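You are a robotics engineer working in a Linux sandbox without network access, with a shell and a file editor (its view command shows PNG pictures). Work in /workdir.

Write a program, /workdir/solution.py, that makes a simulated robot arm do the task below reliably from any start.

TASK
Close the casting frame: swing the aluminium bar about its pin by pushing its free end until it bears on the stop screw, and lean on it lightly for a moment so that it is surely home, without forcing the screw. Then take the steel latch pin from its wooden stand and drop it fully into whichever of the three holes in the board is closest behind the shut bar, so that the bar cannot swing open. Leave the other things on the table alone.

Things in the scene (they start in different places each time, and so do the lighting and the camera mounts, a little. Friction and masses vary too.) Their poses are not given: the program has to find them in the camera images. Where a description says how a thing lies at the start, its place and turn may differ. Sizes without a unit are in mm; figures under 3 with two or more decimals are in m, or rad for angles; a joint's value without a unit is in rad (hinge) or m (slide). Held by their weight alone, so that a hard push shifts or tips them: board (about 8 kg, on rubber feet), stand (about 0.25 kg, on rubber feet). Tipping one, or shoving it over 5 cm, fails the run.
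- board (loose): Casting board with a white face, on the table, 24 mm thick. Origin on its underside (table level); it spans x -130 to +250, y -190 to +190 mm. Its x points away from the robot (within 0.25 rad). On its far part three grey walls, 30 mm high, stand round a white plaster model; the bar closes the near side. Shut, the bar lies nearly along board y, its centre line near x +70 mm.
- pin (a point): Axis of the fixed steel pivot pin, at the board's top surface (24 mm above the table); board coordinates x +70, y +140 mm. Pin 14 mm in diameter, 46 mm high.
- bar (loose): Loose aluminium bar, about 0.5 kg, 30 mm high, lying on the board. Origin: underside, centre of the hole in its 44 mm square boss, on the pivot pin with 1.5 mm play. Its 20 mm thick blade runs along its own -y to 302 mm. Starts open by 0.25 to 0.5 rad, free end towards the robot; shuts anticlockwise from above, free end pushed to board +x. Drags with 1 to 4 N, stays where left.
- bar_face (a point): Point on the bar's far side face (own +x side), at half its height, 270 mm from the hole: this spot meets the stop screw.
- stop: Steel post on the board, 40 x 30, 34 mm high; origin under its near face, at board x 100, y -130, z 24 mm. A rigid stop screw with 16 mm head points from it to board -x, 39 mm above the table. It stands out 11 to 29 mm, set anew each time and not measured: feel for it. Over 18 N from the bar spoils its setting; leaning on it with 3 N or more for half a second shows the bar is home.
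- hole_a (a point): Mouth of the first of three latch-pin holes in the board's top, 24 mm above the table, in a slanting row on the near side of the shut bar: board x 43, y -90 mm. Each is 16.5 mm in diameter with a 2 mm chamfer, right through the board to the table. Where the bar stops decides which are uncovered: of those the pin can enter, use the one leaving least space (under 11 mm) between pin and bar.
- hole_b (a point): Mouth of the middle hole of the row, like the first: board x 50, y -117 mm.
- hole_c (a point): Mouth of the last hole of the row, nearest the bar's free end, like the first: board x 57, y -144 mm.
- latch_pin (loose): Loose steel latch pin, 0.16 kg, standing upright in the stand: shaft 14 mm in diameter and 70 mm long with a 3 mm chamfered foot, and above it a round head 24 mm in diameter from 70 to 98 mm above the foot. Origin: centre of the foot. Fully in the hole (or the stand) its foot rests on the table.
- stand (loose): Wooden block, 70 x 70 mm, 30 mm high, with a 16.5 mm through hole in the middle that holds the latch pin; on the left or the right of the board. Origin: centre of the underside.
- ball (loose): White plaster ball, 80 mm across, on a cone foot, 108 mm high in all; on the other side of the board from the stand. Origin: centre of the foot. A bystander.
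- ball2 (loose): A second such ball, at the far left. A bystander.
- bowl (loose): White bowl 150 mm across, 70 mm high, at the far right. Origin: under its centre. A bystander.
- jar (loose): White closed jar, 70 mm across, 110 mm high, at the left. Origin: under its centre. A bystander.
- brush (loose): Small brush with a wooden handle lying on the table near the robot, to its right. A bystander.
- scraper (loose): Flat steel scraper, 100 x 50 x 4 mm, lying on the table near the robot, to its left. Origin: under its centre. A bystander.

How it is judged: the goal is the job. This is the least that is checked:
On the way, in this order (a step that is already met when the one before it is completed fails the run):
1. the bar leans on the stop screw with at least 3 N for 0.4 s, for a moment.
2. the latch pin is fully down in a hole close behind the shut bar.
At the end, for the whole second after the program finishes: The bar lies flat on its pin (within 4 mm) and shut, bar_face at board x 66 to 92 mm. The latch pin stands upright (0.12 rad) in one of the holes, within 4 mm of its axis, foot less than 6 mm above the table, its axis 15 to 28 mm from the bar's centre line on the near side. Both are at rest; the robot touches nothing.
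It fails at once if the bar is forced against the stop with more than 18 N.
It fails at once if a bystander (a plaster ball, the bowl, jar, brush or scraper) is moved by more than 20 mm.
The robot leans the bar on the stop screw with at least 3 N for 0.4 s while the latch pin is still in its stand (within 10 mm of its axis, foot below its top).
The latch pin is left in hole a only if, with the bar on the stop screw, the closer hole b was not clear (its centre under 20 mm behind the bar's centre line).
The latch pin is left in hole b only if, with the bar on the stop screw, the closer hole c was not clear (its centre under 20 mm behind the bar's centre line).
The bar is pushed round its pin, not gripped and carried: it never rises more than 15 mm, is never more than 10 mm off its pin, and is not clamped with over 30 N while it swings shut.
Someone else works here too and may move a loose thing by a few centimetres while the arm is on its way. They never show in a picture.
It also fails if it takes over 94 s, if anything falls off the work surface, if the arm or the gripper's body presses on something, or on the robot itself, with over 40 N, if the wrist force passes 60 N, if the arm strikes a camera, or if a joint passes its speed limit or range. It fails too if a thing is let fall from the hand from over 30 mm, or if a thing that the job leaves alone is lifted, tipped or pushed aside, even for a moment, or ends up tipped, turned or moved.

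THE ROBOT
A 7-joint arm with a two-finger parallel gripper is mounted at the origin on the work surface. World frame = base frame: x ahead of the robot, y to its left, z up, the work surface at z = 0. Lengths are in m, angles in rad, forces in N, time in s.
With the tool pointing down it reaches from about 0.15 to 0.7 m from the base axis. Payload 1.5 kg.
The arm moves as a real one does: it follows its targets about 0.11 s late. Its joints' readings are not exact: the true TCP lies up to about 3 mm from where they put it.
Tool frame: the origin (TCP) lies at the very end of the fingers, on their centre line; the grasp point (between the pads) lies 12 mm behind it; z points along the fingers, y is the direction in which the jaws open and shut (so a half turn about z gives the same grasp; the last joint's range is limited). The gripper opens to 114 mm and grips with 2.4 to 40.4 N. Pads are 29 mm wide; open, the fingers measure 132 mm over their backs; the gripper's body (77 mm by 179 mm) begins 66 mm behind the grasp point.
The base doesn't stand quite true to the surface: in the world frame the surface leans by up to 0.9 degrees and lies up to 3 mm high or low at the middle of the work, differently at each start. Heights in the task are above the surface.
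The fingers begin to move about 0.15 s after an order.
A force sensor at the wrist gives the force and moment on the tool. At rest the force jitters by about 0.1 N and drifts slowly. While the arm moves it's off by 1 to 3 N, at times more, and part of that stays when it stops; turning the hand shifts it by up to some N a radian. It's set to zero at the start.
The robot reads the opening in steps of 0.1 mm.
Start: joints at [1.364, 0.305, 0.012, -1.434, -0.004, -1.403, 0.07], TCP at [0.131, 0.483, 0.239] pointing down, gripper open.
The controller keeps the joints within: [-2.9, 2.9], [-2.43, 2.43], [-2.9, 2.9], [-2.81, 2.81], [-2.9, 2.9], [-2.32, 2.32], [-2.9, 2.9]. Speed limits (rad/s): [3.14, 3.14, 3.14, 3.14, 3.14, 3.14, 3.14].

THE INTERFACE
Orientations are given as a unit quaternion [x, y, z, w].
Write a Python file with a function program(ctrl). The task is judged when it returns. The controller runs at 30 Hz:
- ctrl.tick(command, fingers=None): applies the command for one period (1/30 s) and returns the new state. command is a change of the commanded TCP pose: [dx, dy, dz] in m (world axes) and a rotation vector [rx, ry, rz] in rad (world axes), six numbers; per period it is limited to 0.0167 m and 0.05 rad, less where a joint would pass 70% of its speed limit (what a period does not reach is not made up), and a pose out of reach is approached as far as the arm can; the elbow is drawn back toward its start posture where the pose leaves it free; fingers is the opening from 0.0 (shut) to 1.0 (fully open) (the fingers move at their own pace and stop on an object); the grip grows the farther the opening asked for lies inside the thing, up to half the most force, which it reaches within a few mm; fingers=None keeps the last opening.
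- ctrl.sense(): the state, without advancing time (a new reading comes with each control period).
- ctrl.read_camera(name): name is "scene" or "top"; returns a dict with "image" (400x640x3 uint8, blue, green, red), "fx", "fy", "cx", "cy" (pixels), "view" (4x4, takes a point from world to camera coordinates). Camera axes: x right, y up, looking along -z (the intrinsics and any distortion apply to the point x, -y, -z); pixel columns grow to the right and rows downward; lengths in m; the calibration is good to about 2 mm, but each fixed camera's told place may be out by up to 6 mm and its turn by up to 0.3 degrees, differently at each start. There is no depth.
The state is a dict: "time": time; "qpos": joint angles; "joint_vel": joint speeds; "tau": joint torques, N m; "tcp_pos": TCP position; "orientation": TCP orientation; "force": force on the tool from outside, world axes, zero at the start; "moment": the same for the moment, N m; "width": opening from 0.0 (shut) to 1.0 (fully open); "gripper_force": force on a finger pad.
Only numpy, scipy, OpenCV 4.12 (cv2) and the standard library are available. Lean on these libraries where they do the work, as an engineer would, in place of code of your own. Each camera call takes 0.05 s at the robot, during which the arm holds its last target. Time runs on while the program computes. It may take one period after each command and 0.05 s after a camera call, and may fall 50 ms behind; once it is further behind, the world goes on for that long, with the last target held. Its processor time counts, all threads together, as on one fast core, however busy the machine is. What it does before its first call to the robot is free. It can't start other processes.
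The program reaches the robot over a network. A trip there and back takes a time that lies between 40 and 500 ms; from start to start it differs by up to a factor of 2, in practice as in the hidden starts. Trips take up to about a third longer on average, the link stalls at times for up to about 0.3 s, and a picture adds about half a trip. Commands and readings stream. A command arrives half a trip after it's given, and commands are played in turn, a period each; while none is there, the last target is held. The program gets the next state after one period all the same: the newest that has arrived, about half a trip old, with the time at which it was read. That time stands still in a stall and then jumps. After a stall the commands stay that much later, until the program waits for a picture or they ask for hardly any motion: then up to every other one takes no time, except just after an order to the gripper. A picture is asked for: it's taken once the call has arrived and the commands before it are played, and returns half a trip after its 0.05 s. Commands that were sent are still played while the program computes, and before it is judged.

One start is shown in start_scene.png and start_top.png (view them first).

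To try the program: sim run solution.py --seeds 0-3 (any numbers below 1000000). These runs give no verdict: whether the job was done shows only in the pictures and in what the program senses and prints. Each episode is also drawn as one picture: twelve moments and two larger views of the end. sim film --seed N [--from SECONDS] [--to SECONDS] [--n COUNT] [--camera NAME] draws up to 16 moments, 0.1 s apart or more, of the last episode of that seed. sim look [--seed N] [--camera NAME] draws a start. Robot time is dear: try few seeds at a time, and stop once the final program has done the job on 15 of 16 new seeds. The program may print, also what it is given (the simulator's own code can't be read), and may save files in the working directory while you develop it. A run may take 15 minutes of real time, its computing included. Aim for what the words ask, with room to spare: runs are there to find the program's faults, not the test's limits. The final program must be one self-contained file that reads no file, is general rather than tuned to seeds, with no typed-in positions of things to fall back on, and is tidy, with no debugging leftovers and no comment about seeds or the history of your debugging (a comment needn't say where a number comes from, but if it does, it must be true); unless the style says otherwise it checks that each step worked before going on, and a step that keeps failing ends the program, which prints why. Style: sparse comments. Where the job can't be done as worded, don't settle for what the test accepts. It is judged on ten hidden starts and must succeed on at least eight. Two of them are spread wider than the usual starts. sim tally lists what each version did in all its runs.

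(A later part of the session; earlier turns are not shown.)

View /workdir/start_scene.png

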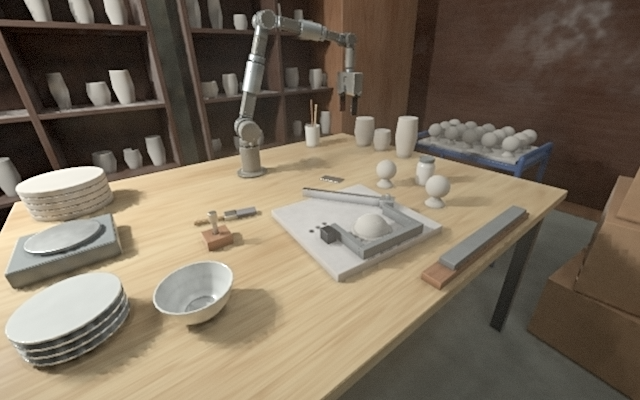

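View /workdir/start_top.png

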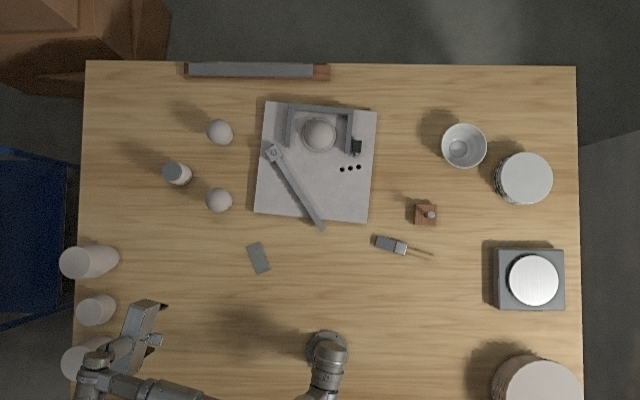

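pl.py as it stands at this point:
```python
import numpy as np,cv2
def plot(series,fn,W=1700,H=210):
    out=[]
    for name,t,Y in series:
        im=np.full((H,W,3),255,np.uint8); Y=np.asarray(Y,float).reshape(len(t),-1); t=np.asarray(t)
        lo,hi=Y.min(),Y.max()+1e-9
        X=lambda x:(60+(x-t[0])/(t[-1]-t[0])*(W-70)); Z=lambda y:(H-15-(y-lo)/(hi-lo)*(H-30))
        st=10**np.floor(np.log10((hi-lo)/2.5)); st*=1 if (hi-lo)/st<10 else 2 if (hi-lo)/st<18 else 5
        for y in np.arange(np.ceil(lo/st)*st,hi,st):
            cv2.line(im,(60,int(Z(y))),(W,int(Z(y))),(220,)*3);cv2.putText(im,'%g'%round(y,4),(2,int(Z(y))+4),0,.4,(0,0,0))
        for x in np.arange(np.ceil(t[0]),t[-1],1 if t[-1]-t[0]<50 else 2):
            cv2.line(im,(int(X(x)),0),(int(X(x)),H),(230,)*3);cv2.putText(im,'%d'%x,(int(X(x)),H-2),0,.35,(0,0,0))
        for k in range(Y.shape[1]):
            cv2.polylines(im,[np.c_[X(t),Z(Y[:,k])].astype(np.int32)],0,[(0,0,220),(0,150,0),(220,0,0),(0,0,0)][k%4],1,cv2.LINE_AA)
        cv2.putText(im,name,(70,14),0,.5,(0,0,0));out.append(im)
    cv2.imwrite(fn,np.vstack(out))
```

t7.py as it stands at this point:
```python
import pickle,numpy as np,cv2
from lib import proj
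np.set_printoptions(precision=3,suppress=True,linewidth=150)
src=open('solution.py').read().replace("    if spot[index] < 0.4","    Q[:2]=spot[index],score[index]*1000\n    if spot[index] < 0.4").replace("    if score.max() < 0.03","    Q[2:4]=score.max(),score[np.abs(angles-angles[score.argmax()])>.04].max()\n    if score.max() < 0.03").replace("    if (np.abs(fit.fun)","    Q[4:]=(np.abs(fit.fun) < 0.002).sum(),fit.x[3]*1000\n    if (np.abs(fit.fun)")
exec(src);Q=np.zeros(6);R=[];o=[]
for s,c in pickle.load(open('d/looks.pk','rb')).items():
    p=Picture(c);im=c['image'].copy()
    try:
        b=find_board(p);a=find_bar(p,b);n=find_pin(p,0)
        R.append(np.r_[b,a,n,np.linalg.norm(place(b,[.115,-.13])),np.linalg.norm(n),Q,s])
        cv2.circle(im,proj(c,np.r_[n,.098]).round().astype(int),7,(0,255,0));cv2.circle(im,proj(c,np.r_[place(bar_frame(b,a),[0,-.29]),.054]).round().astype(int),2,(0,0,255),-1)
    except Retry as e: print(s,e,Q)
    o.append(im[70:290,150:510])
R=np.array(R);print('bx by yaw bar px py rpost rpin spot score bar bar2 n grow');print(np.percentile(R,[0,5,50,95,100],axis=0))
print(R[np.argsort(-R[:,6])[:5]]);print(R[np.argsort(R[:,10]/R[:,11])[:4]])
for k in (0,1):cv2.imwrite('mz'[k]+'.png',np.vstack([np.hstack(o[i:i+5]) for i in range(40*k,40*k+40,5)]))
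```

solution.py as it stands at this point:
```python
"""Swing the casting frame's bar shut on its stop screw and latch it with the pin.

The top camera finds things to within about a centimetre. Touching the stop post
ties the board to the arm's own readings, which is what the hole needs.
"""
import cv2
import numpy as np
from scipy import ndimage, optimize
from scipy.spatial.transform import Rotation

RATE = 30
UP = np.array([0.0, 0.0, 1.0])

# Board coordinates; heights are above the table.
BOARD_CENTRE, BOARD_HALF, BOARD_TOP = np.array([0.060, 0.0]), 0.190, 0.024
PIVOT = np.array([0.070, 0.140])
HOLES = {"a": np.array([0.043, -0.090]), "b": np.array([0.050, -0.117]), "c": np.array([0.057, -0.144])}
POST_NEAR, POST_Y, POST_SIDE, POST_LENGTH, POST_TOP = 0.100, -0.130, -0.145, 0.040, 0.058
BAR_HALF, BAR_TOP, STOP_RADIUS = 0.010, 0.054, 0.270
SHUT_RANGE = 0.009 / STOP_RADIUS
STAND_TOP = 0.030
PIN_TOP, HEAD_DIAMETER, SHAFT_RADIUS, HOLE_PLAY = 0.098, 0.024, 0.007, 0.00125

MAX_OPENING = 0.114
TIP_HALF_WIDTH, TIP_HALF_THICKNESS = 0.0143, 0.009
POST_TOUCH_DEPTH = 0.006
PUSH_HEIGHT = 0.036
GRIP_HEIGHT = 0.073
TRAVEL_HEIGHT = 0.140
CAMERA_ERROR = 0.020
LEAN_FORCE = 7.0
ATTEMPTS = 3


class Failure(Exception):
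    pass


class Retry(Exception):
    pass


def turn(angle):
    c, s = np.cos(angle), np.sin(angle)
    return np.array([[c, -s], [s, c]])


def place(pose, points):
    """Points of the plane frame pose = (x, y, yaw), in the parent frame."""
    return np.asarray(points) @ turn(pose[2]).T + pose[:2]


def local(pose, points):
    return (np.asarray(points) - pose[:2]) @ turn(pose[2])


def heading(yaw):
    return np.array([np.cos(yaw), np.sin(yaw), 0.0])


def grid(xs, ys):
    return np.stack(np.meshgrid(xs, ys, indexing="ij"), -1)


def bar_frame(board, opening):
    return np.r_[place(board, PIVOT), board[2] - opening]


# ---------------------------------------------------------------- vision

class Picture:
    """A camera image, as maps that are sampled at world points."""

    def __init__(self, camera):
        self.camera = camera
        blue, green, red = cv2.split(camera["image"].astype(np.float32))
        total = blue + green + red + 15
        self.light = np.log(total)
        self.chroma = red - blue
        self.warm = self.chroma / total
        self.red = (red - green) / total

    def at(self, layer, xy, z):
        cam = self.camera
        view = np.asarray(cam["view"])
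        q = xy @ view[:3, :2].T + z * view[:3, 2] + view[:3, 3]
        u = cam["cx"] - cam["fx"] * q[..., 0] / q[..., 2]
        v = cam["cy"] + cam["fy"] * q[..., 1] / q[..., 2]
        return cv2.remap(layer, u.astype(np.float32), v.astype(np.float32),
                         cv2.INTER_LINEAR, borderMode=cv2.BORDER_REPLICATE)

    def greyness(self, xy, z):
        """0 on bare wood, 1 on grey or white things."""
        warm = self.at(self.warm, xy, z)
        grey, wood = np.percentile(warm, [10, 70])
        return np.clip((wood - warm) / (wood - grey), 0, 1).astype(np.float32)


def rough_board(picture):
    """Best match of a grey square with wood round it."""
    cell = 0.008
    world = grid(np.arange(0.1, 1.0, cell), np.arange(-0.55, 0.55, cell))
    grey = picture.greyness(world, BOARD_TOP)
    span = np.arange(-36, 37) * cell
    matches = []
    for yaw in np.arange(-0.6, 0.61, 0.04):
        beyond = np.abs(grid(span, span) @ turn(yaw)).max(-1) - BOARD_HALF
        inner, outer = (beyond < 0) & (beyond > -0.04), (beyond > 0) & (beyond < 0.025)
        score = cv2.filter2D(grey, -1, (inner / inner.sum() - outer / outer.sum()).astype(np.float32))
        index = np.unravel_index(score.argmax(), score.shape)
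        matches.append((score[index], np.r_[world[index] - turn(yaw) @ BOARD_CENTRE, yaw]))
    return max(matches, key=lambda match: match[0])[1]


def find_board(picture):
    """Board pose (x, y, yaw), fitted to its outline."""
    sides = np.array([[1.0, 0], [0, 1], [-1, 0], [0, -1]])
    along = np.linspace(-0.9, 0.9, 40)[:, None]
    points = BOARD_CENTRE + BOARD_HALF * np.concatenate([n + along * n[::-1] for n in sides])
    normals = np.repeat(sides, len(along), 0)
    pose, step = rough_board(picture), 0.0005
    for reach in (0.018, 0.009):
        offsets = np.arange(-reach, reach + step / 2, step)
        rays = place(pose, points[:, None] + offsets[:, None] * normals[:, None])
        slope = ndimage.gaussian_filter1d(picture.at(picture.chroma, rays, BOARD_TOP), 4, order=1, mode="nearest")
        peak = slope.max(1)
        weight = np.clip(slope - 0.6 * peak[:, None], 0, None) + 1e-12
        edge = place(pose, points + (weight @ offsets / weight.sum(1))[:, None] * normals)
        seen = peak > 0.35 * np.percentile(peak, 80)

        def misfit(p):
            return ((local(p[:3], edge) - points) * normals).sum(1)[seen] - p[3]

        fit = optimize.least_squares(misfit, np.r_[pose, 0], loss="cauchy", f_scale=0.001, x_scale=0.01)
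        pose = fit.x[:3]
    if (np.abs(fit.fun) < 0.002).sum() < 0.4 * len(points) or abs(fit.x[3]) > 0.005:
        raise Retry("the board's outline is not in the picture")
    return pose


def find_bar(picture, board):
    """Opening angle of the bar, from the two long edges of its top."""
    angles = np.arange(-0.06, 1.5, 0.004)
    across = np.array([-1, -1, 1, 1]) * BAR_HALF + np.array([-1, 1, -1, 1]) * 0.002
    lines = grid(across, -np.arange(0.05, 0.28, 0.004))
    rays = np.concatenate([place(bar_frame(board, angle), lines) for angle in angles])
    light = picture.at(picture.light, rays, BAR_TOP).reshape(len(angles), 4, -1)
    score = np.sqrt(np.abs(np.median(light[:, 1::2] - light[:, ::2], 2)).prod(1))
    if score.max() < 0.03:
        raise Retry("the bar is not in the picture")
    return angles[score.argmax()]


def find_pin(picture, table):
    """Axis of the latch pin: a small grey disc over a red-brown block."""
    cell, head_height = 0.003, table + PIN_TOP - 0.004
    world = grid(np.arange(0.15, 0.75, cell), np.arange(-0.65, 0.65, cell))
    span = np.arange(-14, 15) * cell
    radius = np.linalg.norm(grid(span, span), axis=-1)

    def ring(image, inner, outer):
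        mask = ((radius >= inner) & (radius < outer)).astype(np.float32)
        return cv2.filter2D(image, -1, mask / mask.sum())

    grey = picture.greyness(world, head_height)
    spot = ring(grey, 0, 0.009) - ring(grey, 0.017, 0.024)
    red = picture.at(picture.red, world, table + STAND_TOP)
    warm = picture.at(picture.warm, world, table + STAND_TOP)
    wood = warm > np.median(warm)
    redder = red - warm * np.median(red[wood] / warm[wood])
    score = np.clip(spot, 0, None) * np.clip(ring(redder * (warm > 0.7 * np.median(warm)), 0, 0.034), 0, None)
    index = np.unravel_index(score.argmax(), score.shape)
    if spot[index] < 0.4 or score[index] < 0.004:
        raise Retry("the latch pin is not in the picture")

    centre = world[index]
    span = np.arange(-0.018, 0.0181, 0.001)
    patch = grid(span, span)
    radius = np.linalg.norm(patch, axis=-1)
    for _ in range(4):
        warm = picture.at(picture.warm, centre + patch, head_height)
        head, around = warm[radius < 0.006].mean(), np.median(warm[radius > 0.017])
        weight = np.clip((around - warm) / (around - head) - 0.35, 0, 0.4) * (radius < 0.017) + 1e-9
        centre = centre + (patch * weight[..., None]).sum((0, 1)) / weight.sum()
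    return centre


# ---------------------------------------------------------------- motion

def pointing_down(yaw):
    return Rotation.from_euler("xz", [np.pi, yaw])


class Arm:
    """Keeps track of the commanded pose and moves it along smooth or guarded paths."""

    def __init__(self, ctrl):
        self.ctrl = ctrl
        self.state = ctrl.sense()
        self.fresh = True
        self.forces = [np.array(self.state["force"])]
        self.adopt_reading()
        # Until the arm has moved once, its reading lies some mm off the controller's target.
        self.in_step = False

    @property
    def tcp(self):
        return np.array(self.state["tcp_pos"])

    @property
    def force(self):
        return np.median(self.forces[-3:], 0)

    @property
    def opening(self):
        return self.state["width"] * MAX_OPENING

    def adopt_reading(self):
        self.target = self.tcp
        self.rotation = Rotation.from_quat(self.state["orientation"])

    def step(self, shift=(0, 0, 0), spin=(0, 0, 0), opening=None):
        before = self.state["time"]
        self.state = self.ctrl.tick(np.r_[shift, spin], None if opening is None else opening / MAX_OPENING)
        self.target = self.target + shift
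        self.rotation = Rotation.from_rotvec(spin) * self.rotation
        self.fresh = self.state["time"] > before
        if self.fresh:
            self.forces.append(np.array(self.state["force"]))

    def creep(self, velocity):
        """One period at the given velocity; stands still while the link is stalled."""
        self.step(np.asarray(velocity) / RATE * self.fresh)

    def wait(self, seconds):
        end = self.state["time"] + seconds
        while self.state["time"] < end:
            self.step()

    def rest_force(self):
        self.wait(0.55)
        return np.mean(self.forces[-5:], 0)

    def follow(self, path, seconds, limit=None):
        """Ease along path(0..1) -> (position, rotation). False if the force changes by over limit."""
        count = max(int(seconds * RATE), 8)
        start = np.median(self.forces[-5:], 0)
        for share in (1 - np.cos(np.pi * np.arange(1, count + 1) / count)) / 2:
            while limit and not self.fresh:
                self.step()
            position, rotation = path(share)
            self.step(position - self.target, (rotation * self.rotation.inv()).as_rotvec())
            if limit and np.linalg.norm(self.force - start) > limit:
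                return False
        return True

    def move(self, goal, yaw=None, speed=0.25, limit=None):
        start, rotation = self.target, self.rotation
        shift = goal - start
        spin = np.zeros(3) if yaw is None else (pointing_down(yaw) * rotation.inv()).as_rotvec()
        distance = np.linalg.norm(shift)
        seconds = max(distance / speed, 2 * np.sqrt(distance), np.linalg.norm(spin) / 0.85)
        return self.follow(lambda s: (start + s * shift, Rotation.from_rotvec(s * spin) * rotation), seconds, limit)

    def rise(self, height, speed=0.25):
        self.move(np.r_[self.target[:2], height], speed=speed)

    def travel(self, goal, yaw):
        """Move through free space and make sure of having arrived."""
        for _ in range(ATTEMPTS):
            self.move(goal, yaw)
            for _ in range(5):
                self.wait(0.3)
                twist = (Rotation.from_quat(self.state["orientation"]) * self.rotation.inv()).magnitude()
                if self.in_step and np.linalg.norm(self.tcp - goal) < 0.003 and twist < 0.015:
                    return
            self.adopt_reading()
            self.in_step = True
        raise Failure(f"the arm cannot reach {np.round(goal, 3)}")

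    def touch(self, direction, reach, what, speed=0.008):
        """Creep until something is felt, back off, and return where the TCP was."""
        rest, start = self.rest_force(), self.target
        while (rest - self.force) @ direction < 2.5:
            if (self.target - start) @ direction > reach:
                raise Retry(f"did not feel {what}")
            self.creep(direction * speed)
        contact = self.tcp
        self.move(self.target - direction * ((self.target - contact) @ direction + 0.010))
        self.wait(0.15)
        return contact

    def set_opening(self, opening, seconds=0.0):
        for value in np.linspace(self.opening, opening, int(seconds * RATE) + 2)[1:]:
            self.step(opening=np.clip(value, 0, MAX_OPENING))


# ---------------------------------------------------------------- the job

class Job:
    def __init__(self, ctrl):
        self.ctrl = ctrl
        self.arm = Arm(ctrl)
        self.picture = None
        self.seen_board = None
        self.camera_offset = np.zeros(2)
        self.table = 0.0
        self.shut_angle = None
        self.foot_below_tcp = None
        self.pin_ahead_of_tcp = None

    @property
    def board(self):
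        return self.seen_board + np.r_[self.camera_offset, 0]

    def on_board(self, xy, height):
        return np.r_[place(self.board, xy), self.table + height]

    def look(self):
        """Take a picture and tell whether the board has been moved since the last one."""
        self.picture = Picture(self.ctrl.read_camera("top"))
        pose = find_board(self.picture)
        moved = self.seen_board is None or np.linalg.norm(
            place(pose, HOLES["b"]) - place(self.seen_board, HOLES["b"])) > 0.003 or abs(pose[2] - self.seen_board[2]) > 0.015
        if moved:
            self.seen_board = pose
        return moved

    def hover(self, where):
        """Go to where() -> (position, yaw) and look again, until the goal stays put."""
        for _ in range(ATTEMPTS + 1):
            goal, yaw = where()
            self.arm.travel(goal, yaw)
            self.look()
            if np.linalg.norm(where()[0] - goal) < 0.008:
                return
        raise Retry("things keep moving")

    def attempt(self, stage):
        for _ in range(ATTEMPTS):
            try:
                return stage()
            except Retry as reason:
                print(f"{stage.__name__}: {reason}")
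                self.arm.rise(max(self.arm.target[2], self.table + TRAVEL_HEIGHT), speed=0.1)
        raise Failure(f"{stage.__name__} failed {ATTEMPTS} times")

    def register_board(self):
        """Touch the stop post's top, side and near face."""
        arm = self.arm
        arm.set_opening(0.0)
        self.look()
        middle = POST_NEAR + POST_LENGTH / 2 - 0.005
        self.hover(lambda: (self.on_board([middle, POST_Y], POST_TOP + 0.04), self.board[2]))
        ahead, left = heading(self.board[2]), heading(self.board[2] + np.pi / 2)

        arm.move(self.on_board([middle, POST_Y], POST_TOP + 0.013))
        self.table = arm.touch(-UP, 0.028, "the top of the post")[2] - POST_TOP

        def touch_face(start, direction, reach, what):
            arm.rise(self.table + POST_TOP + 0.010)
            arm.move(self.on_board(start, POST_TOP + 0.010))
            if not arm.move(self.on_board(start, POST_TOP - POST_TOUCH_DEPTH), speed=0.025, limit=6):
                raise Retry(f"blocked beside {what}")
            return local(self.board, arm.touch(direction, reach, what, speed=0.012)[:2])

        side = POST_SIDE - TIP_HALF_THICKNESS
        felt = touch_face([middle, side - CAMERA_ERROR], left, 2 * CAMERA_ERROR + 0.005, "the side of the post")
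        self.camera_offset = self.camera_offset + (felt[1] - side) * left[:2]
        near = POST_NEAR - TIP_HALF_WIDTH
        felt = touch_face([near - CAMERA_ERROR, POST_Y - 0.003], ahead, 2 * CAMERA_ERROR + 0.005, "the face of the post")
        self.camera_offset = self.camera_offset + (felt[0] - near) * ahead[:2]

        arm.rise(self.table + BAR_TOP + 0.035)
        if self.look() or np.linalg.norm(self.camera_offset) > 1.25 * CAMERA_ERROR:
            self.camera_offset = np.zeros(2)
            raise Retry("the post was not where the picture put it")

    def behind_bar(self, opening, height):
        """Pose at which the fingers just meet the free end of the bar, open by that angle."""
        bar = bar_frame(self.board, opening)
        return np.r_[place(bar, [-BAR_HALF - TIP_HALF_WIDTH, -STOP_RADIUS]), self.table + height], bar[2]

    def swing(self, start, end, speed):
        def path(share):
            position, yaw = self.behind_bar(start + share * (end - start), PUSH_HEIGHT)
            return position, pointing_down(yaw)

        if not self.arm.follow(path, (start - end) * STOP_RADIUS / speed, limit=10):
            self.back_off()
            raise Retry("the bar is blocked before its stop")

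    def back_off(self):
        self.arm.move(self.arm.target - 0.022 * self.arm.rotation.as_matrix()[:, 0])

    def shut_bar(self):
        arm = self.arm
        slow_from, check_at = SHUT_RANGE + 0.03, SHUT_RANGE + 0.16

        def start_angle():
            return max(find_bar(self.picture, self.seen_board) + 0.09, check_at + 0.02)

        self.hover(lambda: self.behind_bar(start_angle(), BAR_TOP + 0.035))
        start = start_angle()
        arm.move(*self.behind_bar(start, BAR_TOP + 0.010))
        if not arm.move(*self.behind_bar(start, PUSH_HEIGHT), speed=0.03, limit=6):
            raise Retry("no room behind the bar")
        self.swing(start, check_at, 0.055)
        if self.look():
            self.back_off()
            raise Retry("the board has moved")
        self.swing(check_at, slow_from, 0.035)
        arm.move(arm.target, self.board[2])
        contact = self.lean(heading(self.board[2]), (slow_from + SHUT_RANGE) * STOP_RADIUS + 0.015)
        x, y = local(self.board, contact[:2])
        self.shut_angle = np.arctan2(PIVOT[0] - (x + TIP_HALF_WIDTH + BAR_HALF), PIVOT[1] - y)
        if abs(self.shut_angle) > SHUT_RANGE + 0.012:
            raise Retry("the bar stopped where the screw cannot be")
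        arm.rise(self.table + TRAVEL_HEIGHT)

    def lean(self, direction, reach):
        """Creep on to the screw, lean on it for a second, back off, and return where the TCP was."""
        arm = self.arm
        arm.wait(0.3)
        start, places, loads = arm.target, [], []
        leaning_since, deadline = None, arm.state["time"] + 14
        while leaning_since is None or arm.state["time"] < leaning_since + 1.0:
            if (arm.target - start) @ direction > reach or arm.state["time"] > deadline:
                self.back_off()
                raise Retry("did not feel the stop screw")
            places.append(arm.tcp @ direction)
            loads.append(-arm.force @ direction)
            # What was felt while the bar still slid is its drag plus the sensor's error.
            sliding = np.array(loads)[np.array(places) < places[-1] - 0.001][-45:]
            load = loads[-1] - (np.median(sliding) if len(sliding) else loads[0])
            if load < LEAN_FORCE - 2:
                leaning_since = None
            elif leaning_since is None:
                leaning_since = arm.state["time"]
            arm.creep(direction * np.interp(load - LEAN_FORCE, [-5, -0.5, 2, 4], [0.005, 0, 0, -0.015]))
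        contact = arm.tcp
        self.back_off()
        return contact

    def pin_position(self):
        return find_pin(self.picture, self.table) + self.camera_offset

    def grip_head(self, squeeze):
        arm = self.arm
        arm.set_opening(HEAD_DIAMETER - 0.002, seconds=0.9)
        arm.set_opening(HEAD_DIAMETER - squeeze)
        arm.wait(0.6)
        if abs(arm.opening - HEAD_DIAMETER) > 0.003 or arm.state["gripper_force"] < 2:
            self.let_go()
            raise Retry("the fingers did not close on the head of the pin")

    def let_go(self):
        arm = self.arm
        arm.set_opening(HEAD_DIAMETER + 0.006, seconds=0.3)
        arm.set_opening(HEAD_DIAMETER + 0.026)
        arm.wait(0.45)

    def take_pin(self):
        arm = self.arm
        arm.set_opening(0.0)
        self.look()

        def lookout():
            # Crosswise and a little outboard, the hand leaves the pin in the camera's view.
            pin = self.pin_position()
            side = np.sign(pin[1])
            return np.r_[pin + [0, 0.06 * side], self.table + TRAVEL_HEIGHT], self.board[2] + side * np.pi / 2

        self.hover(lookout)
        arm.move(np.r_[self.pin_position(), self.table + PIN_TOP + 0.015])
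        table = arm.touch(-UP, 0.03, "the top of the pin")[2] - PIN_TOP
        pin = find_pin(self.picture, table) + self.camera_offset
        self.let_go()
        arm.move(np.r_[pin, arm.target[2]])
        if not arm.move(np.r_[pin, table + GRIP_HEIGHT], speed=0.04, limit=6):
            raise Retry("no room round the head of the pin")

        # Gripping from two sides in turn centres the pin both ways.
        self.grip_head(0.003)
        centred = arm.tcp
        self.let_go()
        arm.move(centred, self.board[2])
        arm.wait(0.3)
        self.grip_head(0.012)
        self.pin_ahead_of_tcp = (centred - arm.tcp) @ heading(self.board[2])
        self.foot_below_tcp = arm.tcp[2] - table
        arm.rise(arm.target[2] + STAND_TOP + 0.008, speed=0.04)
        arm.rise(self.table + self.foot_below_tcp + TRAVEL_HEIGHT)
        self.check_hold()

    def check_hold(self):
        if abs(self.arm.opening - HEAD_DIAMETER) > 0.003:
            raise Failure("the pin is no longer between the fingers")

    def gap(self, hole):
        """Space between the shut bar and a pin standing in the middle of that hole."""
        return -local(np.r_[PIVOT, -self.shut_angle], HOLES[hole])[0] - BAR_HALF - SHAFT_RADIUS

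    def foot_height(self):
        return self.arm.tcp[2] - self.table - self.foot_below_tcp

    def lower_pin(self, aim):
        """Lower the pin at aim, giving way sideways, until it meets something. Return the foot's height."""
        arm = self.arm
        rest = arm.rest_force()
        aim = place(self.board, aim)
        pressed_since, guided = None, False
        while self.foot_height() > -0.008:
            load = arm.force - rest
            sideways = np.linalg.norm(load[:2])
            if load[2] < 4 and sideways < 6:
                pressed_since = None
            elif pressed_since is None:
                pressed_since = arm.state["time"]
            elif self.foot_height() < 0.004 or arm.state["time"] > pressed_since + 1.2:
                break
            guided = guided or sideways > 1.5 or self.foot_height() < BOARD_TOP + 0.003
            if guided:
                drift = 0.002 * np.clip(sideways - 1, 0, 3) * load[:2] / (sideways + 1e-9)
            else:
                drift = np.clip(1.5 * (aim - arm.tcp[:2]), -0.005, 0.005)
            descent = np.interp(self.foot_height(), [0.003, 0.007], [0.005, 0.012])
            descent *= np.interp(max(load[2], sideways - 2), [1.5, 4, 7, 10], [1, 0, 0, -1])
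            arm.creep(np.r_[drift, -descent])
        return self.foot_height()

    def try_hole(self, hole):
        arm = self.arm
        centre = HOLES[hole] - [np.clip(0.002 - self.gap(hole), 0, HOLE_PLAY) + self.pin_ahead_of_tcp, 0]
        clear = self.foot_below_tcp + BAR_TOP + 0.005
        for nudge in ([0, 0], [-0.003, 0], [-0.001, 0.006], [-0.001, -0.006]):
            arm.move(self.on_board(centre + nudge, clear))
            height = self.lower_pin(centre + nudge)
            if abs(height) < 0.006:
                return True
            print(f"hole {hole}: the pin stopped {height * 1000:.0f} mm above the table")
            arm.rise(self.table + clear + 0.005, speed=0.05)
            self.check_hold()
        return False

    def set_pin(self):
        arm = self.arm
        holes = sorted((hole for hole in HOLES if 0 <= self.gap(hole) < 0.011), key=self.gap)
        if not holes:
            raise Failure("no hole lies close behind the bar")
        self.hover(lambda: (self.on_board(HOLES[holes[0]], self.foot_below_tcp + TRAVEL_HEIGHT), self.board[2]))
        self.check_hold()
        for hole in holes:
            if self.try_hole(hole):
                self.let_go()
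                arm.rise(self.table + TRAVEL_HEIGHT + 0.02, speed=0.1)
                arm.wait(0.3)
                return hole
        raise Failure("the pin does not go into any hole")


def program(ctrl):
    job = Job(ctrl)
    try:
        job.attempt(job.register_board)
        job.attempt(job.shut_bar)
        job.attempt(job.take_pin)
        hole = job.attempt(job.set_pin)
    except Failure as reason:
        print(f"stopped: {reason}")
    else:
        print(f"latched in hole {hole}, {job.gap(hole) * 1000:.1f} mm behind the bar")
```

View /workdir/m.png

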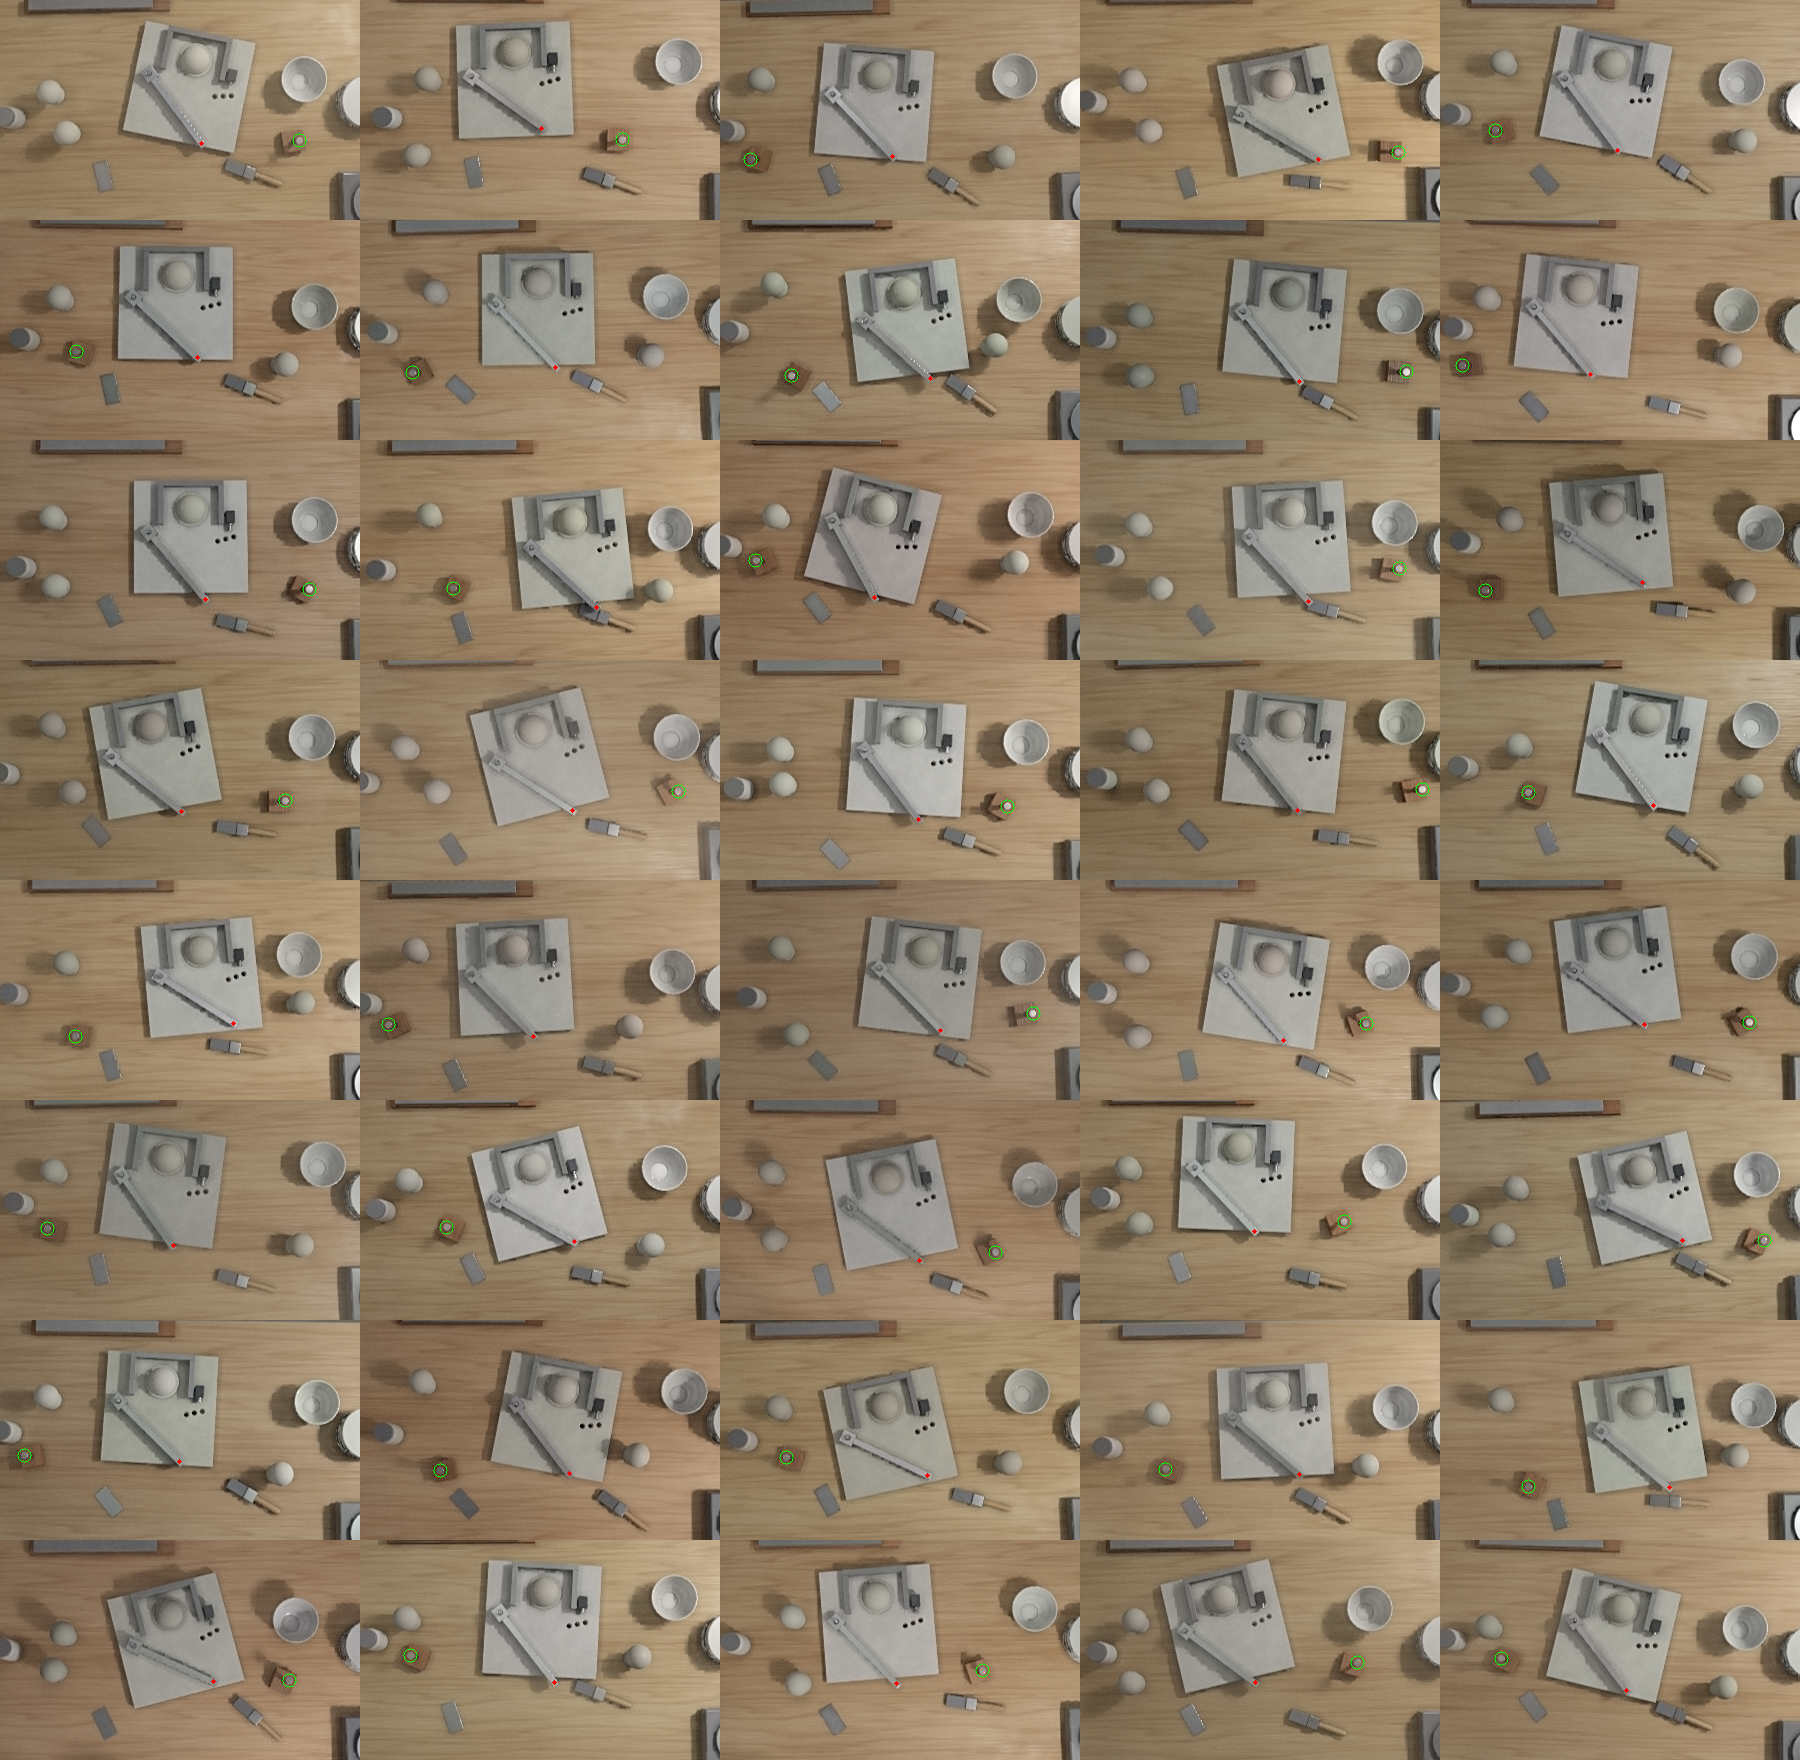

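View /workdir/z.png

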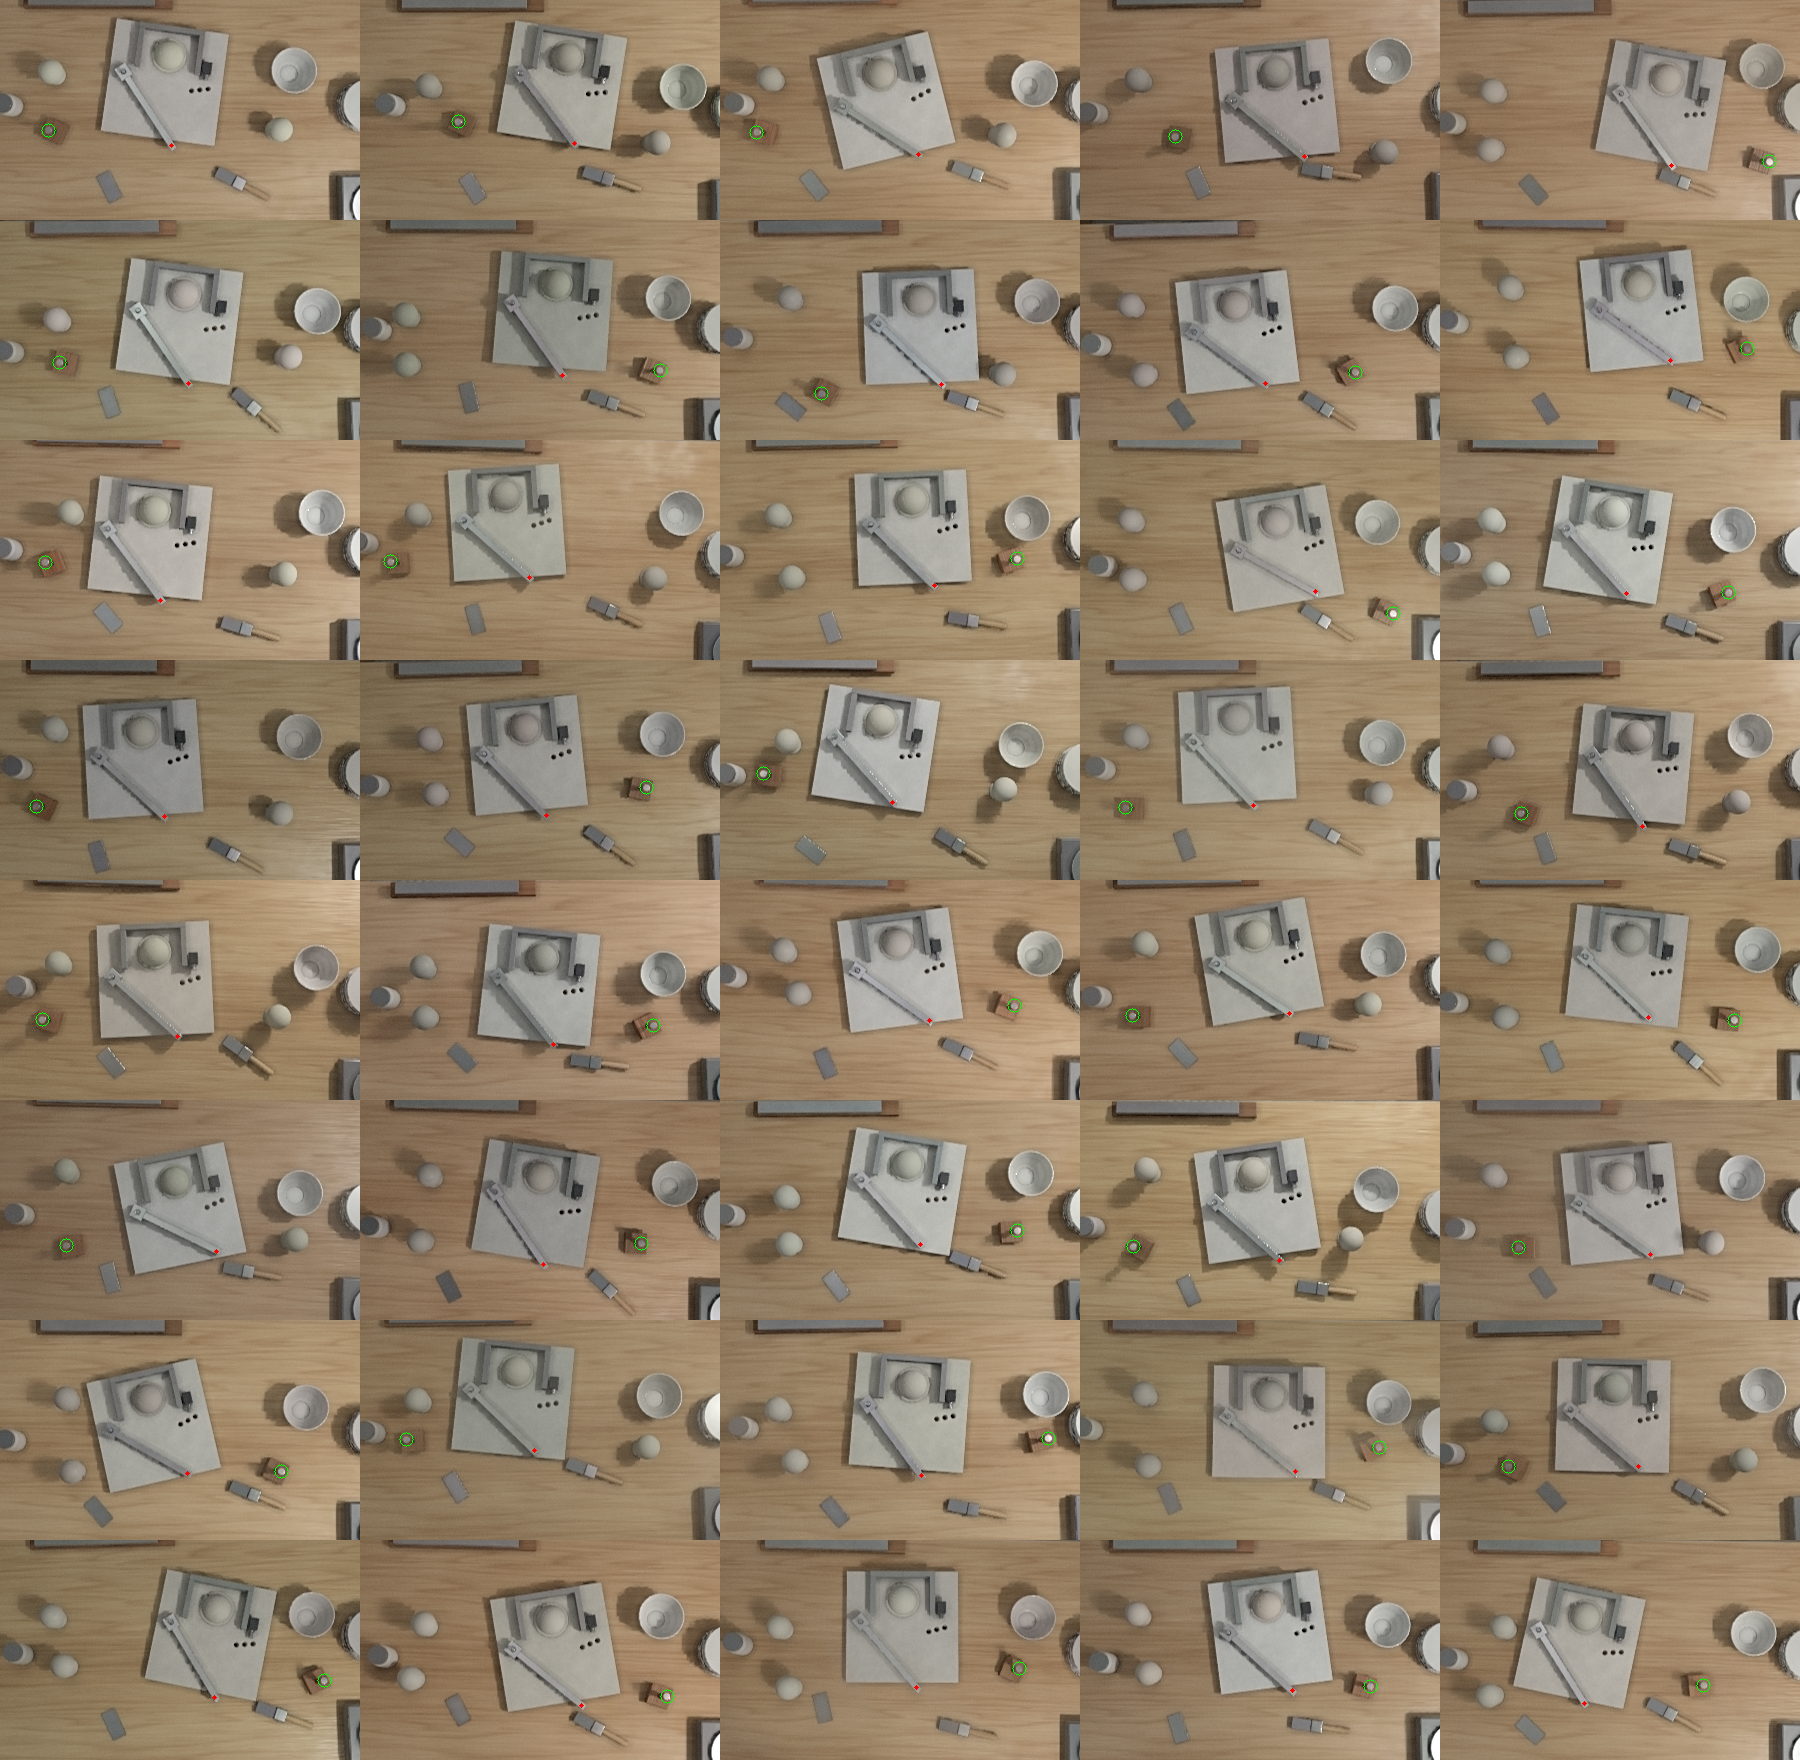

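```bash
cd /workdir; export OMP_NUM_THREADS=1 OPENBLAS_NUM_THREADS=1; python3 - <<'E'
s=open('solution.py').read()
def R(a,b):
    global s
    assert s.count(a)==1,a
    s=s.replace(a,b)
R("what, speed=0.008):","what, speed=0.008, threshold=2.5):")
R("@ direction < 2.5:","@ direction < threshold:")
R("ATTEMPTS = 3\n","ATTEMPTS = 3\nTIME_LIMIT = 92\nHIGH_REACH = 0.68\nCLEAR_OF_VIEW = np.array([0.27, 0.0, 0.22])\n")
R('''        before = self.state["time"]
''','''        before = self.state["time"]
        if before > TIME_LIMIT:
            raise Failure("out of time")
''')
R('''# ---------------------------------------------------------------- the job
''','''def give_way(load):
    """Sideways velocity that eases the load."""
    size = np.linalg.norm(load[:2]) + 1e-9
    return 0.002 * np.clip(size - 1, 0, 3) * load[:2] / size


# ---------------------------------------------------------------- the job
''')
R("        self.pin_ahead_of_tcp = None\n","        self.grip_turn = None\n")
R('''            try:
                return stage()
            except Retry as reason:
                print(f"{stage.__name__}: {reason}")
                self.arm.rise(max(self.arm.target[2], self.table + TRAVEL_HEIGHT), speed=0.1)
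''','''            try:
                return stage()
            except Retry as reason:
                print(f"{stage.__name__}: {reason}")
                self.arm.rise(max(self.arm.target[2], self.table + TRAVEL_HEIGHT), speed=0.1)
                self.arm.move(CLEAR_OF_VIEW)
''')
R('''            return max(find_bar(self.picture, self.seen_board) + 0.09, check_at + 0.02)

''','''            return max(find_bar(self.picture, self.seen_board) + 0.09, check_at + 0.02)

        arm.set_opening(0.0)
        self.look()
''')
R('''        if abs(self.shut_angle) > SHUT_RANGE + 0.012:''','''        if abs(self.shut_angle) > SHUT_RANGE + 0.012:''')
i=s.index("    def grip_head"); 
s=s[:i]+'''    def grip_head(self):
        arm = self.arm
        arm.set_opening(HEAD_DIAMETER - 0.002, seconds=0.8)
        arm.set_opening(HEAD_DIAMETER - 0.010)
        arm.wait(0.5)
        return self.holding()

    def holding(self):
        return abs(self.arm.opening - HEAD_DIAMETER) < 0.003 and self.arm.state["gripper_force"] > 2

    def let_go(self):
        arm = self.arm
        arm.set_opening(HEAD_DIAMETER + 0.006, seconds=0.25)
        arm.set_opening(HEAD_DIAMETER + 0.026)
        arm.wait(0.45)

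    def take_pin(self):
        """Grip with the jaws across the bar, so that the pin is centred exactly in that direction."""
        arm = self.arm
        arm.set_opening(0.0)
        self.look()
        side = np.sign(self.pin_position()[1])
        self.grip_turn = side * np.pi / 2
        # Crosswise and outboard, the hand leaves the pin in the camera's view.
        self.hover(lambda: (np.r_[self.pin_position() + [-0.04, 0.06 * side], self.table + TRAVEL_HEIGHT],
                            self.board[2] + self.grip_turn))
        if find_bar(self.picture, self.seen_board) > self.shut_angle + 0.05:
            print("the bar has come open")
            self.attempt(self.shut_bar)
            return self.take_pin()

        arm.move(np.r_[self.pin_position(), self.table + PIN_TOP + 0.016])
        table = arm.touch(-UP, 0.032, "the top of the pin")[2] - PIN_TOP
        pin = find_pin(self.picture, table) + self.camera_offset
        arm.move(np.r_[pin, arm.target[2]])
        self.let_go()
        if not arm.move(np.r_[pin, table + GRIP_HEIGHT], speed=0.035, limit=6):
            raise Retry("no room round the head of the pin")
        rest = arm.rest_force()
        if not self.grip_head():
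            self.let_go()
            raise Retry("the fingers did not close on the head of the pin")
        self.foot_below_tcp = arm.tcp[2] - table
        while arm.target[2] < table + self.foot_below_tcp + STAND_TOP + 0.005:
            arm.creep(np.r_[give_way(arm.force - rest), 0.025])
        inward = min(1, HIGH_REACH / np.linalg.norm(arm.target[:2]))
        arm.move(np.r_[arm.target[:2] * inward, self.table + self.foot_below_tcp + TRAVEL_HEIGHT])
        self.check_hold()

    def check_hold(self):
        if not self.holding():
            raise Failure("the pin is no longer between the fingers")

    def gap(self, hole):
        """Space between the shut bar and a pin standing in the middle of that hole."""
        return -local(np.r_[PIVOT, -self.shut_angle], HOLES[hole])[0] - BAR_HALF - SHAFT_RADIUS

    def with_foot(self, xy, height):
        return self.on_board(xy, height + self.foot_below_tcp)

    def foot_height(self):
        return self.arm.tcp[2] - self.table - self.foot_below_tcp

    def feel_foot(self):
        """Touch the pin's foot to the side of the post. Return how far along the pads it is off centre."""
        arm = self.arm
        side, margin = POST_SIDE - SHAFT_RADIUS, 0.014
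        start = [POST_NEAR + 0.007, side - margin]
        arm.move(self.with_foot([HOLES["a"][0], start[1]], BAR_TOP + 0.016))
        arm.move(self.with_foot(start, POST_TOP + 0.008))
        if not arm.move(self.with_foot(start, POST_TOP - 0.009), speed=0.025, limit=6):
            raise Retry("the pin is blocked beside the post")
        left = heading(self.board[2] + np.pi / 2)
        contact = arm.touch(left, 2 * margin + 0.004, "the post with the pin", threshold=1.5)
        arm.rise(self.table + self.foot_below_tcp + POST_TOP + 0.008)
        return side - local(self.board, contact[:2])[1]

    def lower_pin(self, aim):
        """Lower the pin, giving way sideways, until it meets something. Return the foot's height."""
        arm = self.arm
        rest = arm.rest_force()
        aim = place(self.board, aim)
        pressed_since, guided = None, False
        while self.foot_height() > -0.008:
            load = arm.force - rest
            sideways = np.linalg.norm(load[:2])
            if load[2] < 3.5 and sideways < 5.5:
                pressed_since = None
            elif pressed_since is None:
                pressed_since = arm.state["time"]
            elif self.foot_height() < 0.004 or arm.state["time"] > pressed_since + 0.8:
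                break
            guided = guided or sideways > 1.5 or self.foot_height() < BOARD_TOP + 0.003
            drift = give_way(load) if guided else np.clip(1.5 * (aim - arm.tcp[:2]), -0.005, 0.005)
            descent = np.interp(self.foot_height(), [0.003, 0.007], [0.005, 0.012])
            descent *= np.interp(max(load[2], sideways - 2), [1.5, 4, 9, 12], [1, 0, 0, -1])
            arm.creep(np.r_[drift, -descent])
        return self.foot_height()

    def try_hole(self, hole, off_centre):
        arm = self.arm
        # Close to the bar, use the hole's play to keep clear of it.
        centre = HOLES[hole] - [np.clip(0.002 - self.gap(hole), 0, HOLE_PLAY), off_centre]
        start = BAR_TOP + 0.008
        for nudge in ([0, 0], [0, 0.006], [0, -0.006]):
            arm.move(self.with_foot(centre + nudge, start))
            height = self.lower_pin(centre + nudge)
            if abs(height) < 0.005:
                return True
            print(f"hole {hole}: the pin stopped {height * 1000:.0f} mm above the table")
            if abs(height - BOARD_TOP) > 0.003:
                break
            start = BOARD_TOP + 0.008
            arm.rise(self.table + self.foot_below_tcp + start, speed=0.03)
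        arm.rise(self.table + self.foot_below_tcp + BAR_TOP + 0.008, speed=0.04)
        self.check_hold()
        return False

    def set_pin(self):
        holes = sorted((hole for hole in HOLES if 0 <= self.gap(hole) < 0.011), key=self.gap)
        if not holes:
            raise Failure("no hole lies close behind the bar")
        self.hover(lambda: (self.with_foot([0.02, POST_SIDE], TRAVEL_HEIGHT), self.board[2] + self.grip_turn))
        self.check_hold()
        off_centre = self.feel_foot()
        for hole in holes:
            if self.try_hole(hole, off_centre):
                return hole
        raise Retry("the pin does not go into any hole")

    def leave_pin(self, hole):
        """Let go, then grip once from the other side: that stands the pin upright and shows that it is there."""
        arm = self.arm
        self.let_go()
        arm.move(self.with_foot(HOLES[hole], 0.0), self.board[2])
        arm.wait(0.3)
        standing = self.grip_head()
        self.let_go()
        arm.rise(self.table + TRAVEL_HEIGHT, speed=0.08)
        arm.wait(0.3)
        if not standing:
            raise Failure("the pin does not stand in its hole")


def program(ctrl):
    job = Job(ctrl)
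    try:
        job.attempt(job.register_board)
        job.attempt(job.shut_bar)
        job.attempt(job.take_pin)
        hole = job.attempt(job.set_pin)
        job.leave_pin(hole)
    except Failure as reason:
        print(f"stopped: {reason}")
    else:
        print(f"latched in hole {hole}, {job.gap(hole) * 1000:.1f} mm behind the bar")
'''
open('solution.py','w').write(s)
w=open('wrap.txt').read().replace("x='foot %.1f ahead %.1f'%(self.foot_below_tcp*1000,self.pin_ahead_of_tcp*1000)","x='foot %.1f'%(self.foot_below_tcp*1000)\n        if name=='feel_foot': x='off %.1f'%(r*1000)").replace("take_pin lower_pin'","take_pin lower_pin feel_foot'")
open('wrap.txt','w').write(w)
E
cat > t8.py <<'E'
import pickle,numpy as np,cv2
from pl import plot
src=open('solution.py').read().replace("    if score.max() < 0.03","    Q[:]=angles,score\n    if score.max() < 0.03")
exec(src);Q=[];D=pickle.load(open('d/looks.pk','rb'));S=[]
for s in (134,126,152,114):
    p=Picture(D[s]);find_bar(p,find_board(p));a,sc=Q
    print(s,[(round(a[i],2),round(float(sc[i]),3)) for i in range(1,len(a)-1) if sc[i]==sc[max(0,i-5):i+6].max() and sc[i]>.035])
E
python3 t8.py; cat solution.py wrap.txt > dev.py; sim run dev.py --seeds 6,1,138
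```

```text
134 [(np.float64(0.84), 0.079), (np.float64(0.95), 0.066)]
126 [(np.float64(0.75), 0.085), (np.float64(0.82), 0.037), (np.float64(0.85), 0.07), (np.float64(0.96), 0.044)]
152 [(np.float64(0.8), 0.088), (np.float64(0.9), 0.062), (np.float64(1.0), 0.048)]
114 [(np.float64(0.67), 0.091)]
seed 6: ran (71.33 s, 0.65 s of it while the program computed)
  peaks (forces smoothed over 0.04 s; joint_speed as a share of its limit): {'wrist_N': 8.98, 'joint_speed': 0.57}
  printed:
    0.0-0.0 look board [527.2 -53.7 -59.9]
    0.0-19.3 register_board off [3.6 0.6] table 2.3
    19.3-35.0 shut_bar ang -0.0311 gaps [17.1 11.   4.8]
    35.0-47.5 take_pin foot 72.1
    49.2-55.1 feel_foot off -3.5
    55.6-62.0 lower_pin h 0.3 at [  57.4 -141. ] aim [  57.  -140.5]
    latched in hole c, 4.8 mm behind the bar
    log 5272
seed 1: ran (66.36 s, 0.52 s of it while the program computed)
  peaks (forces smoothed over 0.04 s; joint_speed as a share of its limit): {'wrist_N': 8.75, 'joint_speed': 0.41}
  printed:
    0.0-0.0 look board [545.5 -39.1 225.2]
    0.0-17.6 register_board off [  7.5 -12.7] table -0.3
    17.6-31.2 shut_bar ang 0.0129 gaps [ 7.  -0.3 -7.7]
    31.2-43.2 take_pin foot 72.0
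    44.7-50.4 feel_foot off -3.2
    51.0-57.4 lower_pin h 0.6 at [ 43.8 -87.7] aim [ 43.  -86.8]
    latched in hole a, 7.0 mm behind the bar
    log 5454
seed 138: ran (71.09 s, 0.48 s of it while the program computed)
  peaks (forces smoothed over 0.04 s; joint_speed as a share of its limit): {'wrist_N': 9.1, 'joint_speed': 0.46}
  printed:
    0.0-0.0 look board [593.5  70.6 222. ]
    0.0-18.7 register_board off [1.3 0.8] table -1.1
    18.7-35.3 shut_bar ang -0.0236 gaps [15.4  9.   2.7]
    35.3-47.5 take_pin foot 72.1
    48.9-54.8 feel_foot off -4.5
    55.2-61.8 lower_pin h -0.0 at [  57.3 -140.1] aim [  57.  -139.5]
    latched in hole c, 2.7 mm behind the bar
    log 5934
seed 1 drawn, picture: /workdir/pics/film_26_1.png
seed 6 drawn, picture: /workdir/pics/film_26_6.png
seed 138 drawn, picture: /workdir/pics/film_26_138.png
3 run
```

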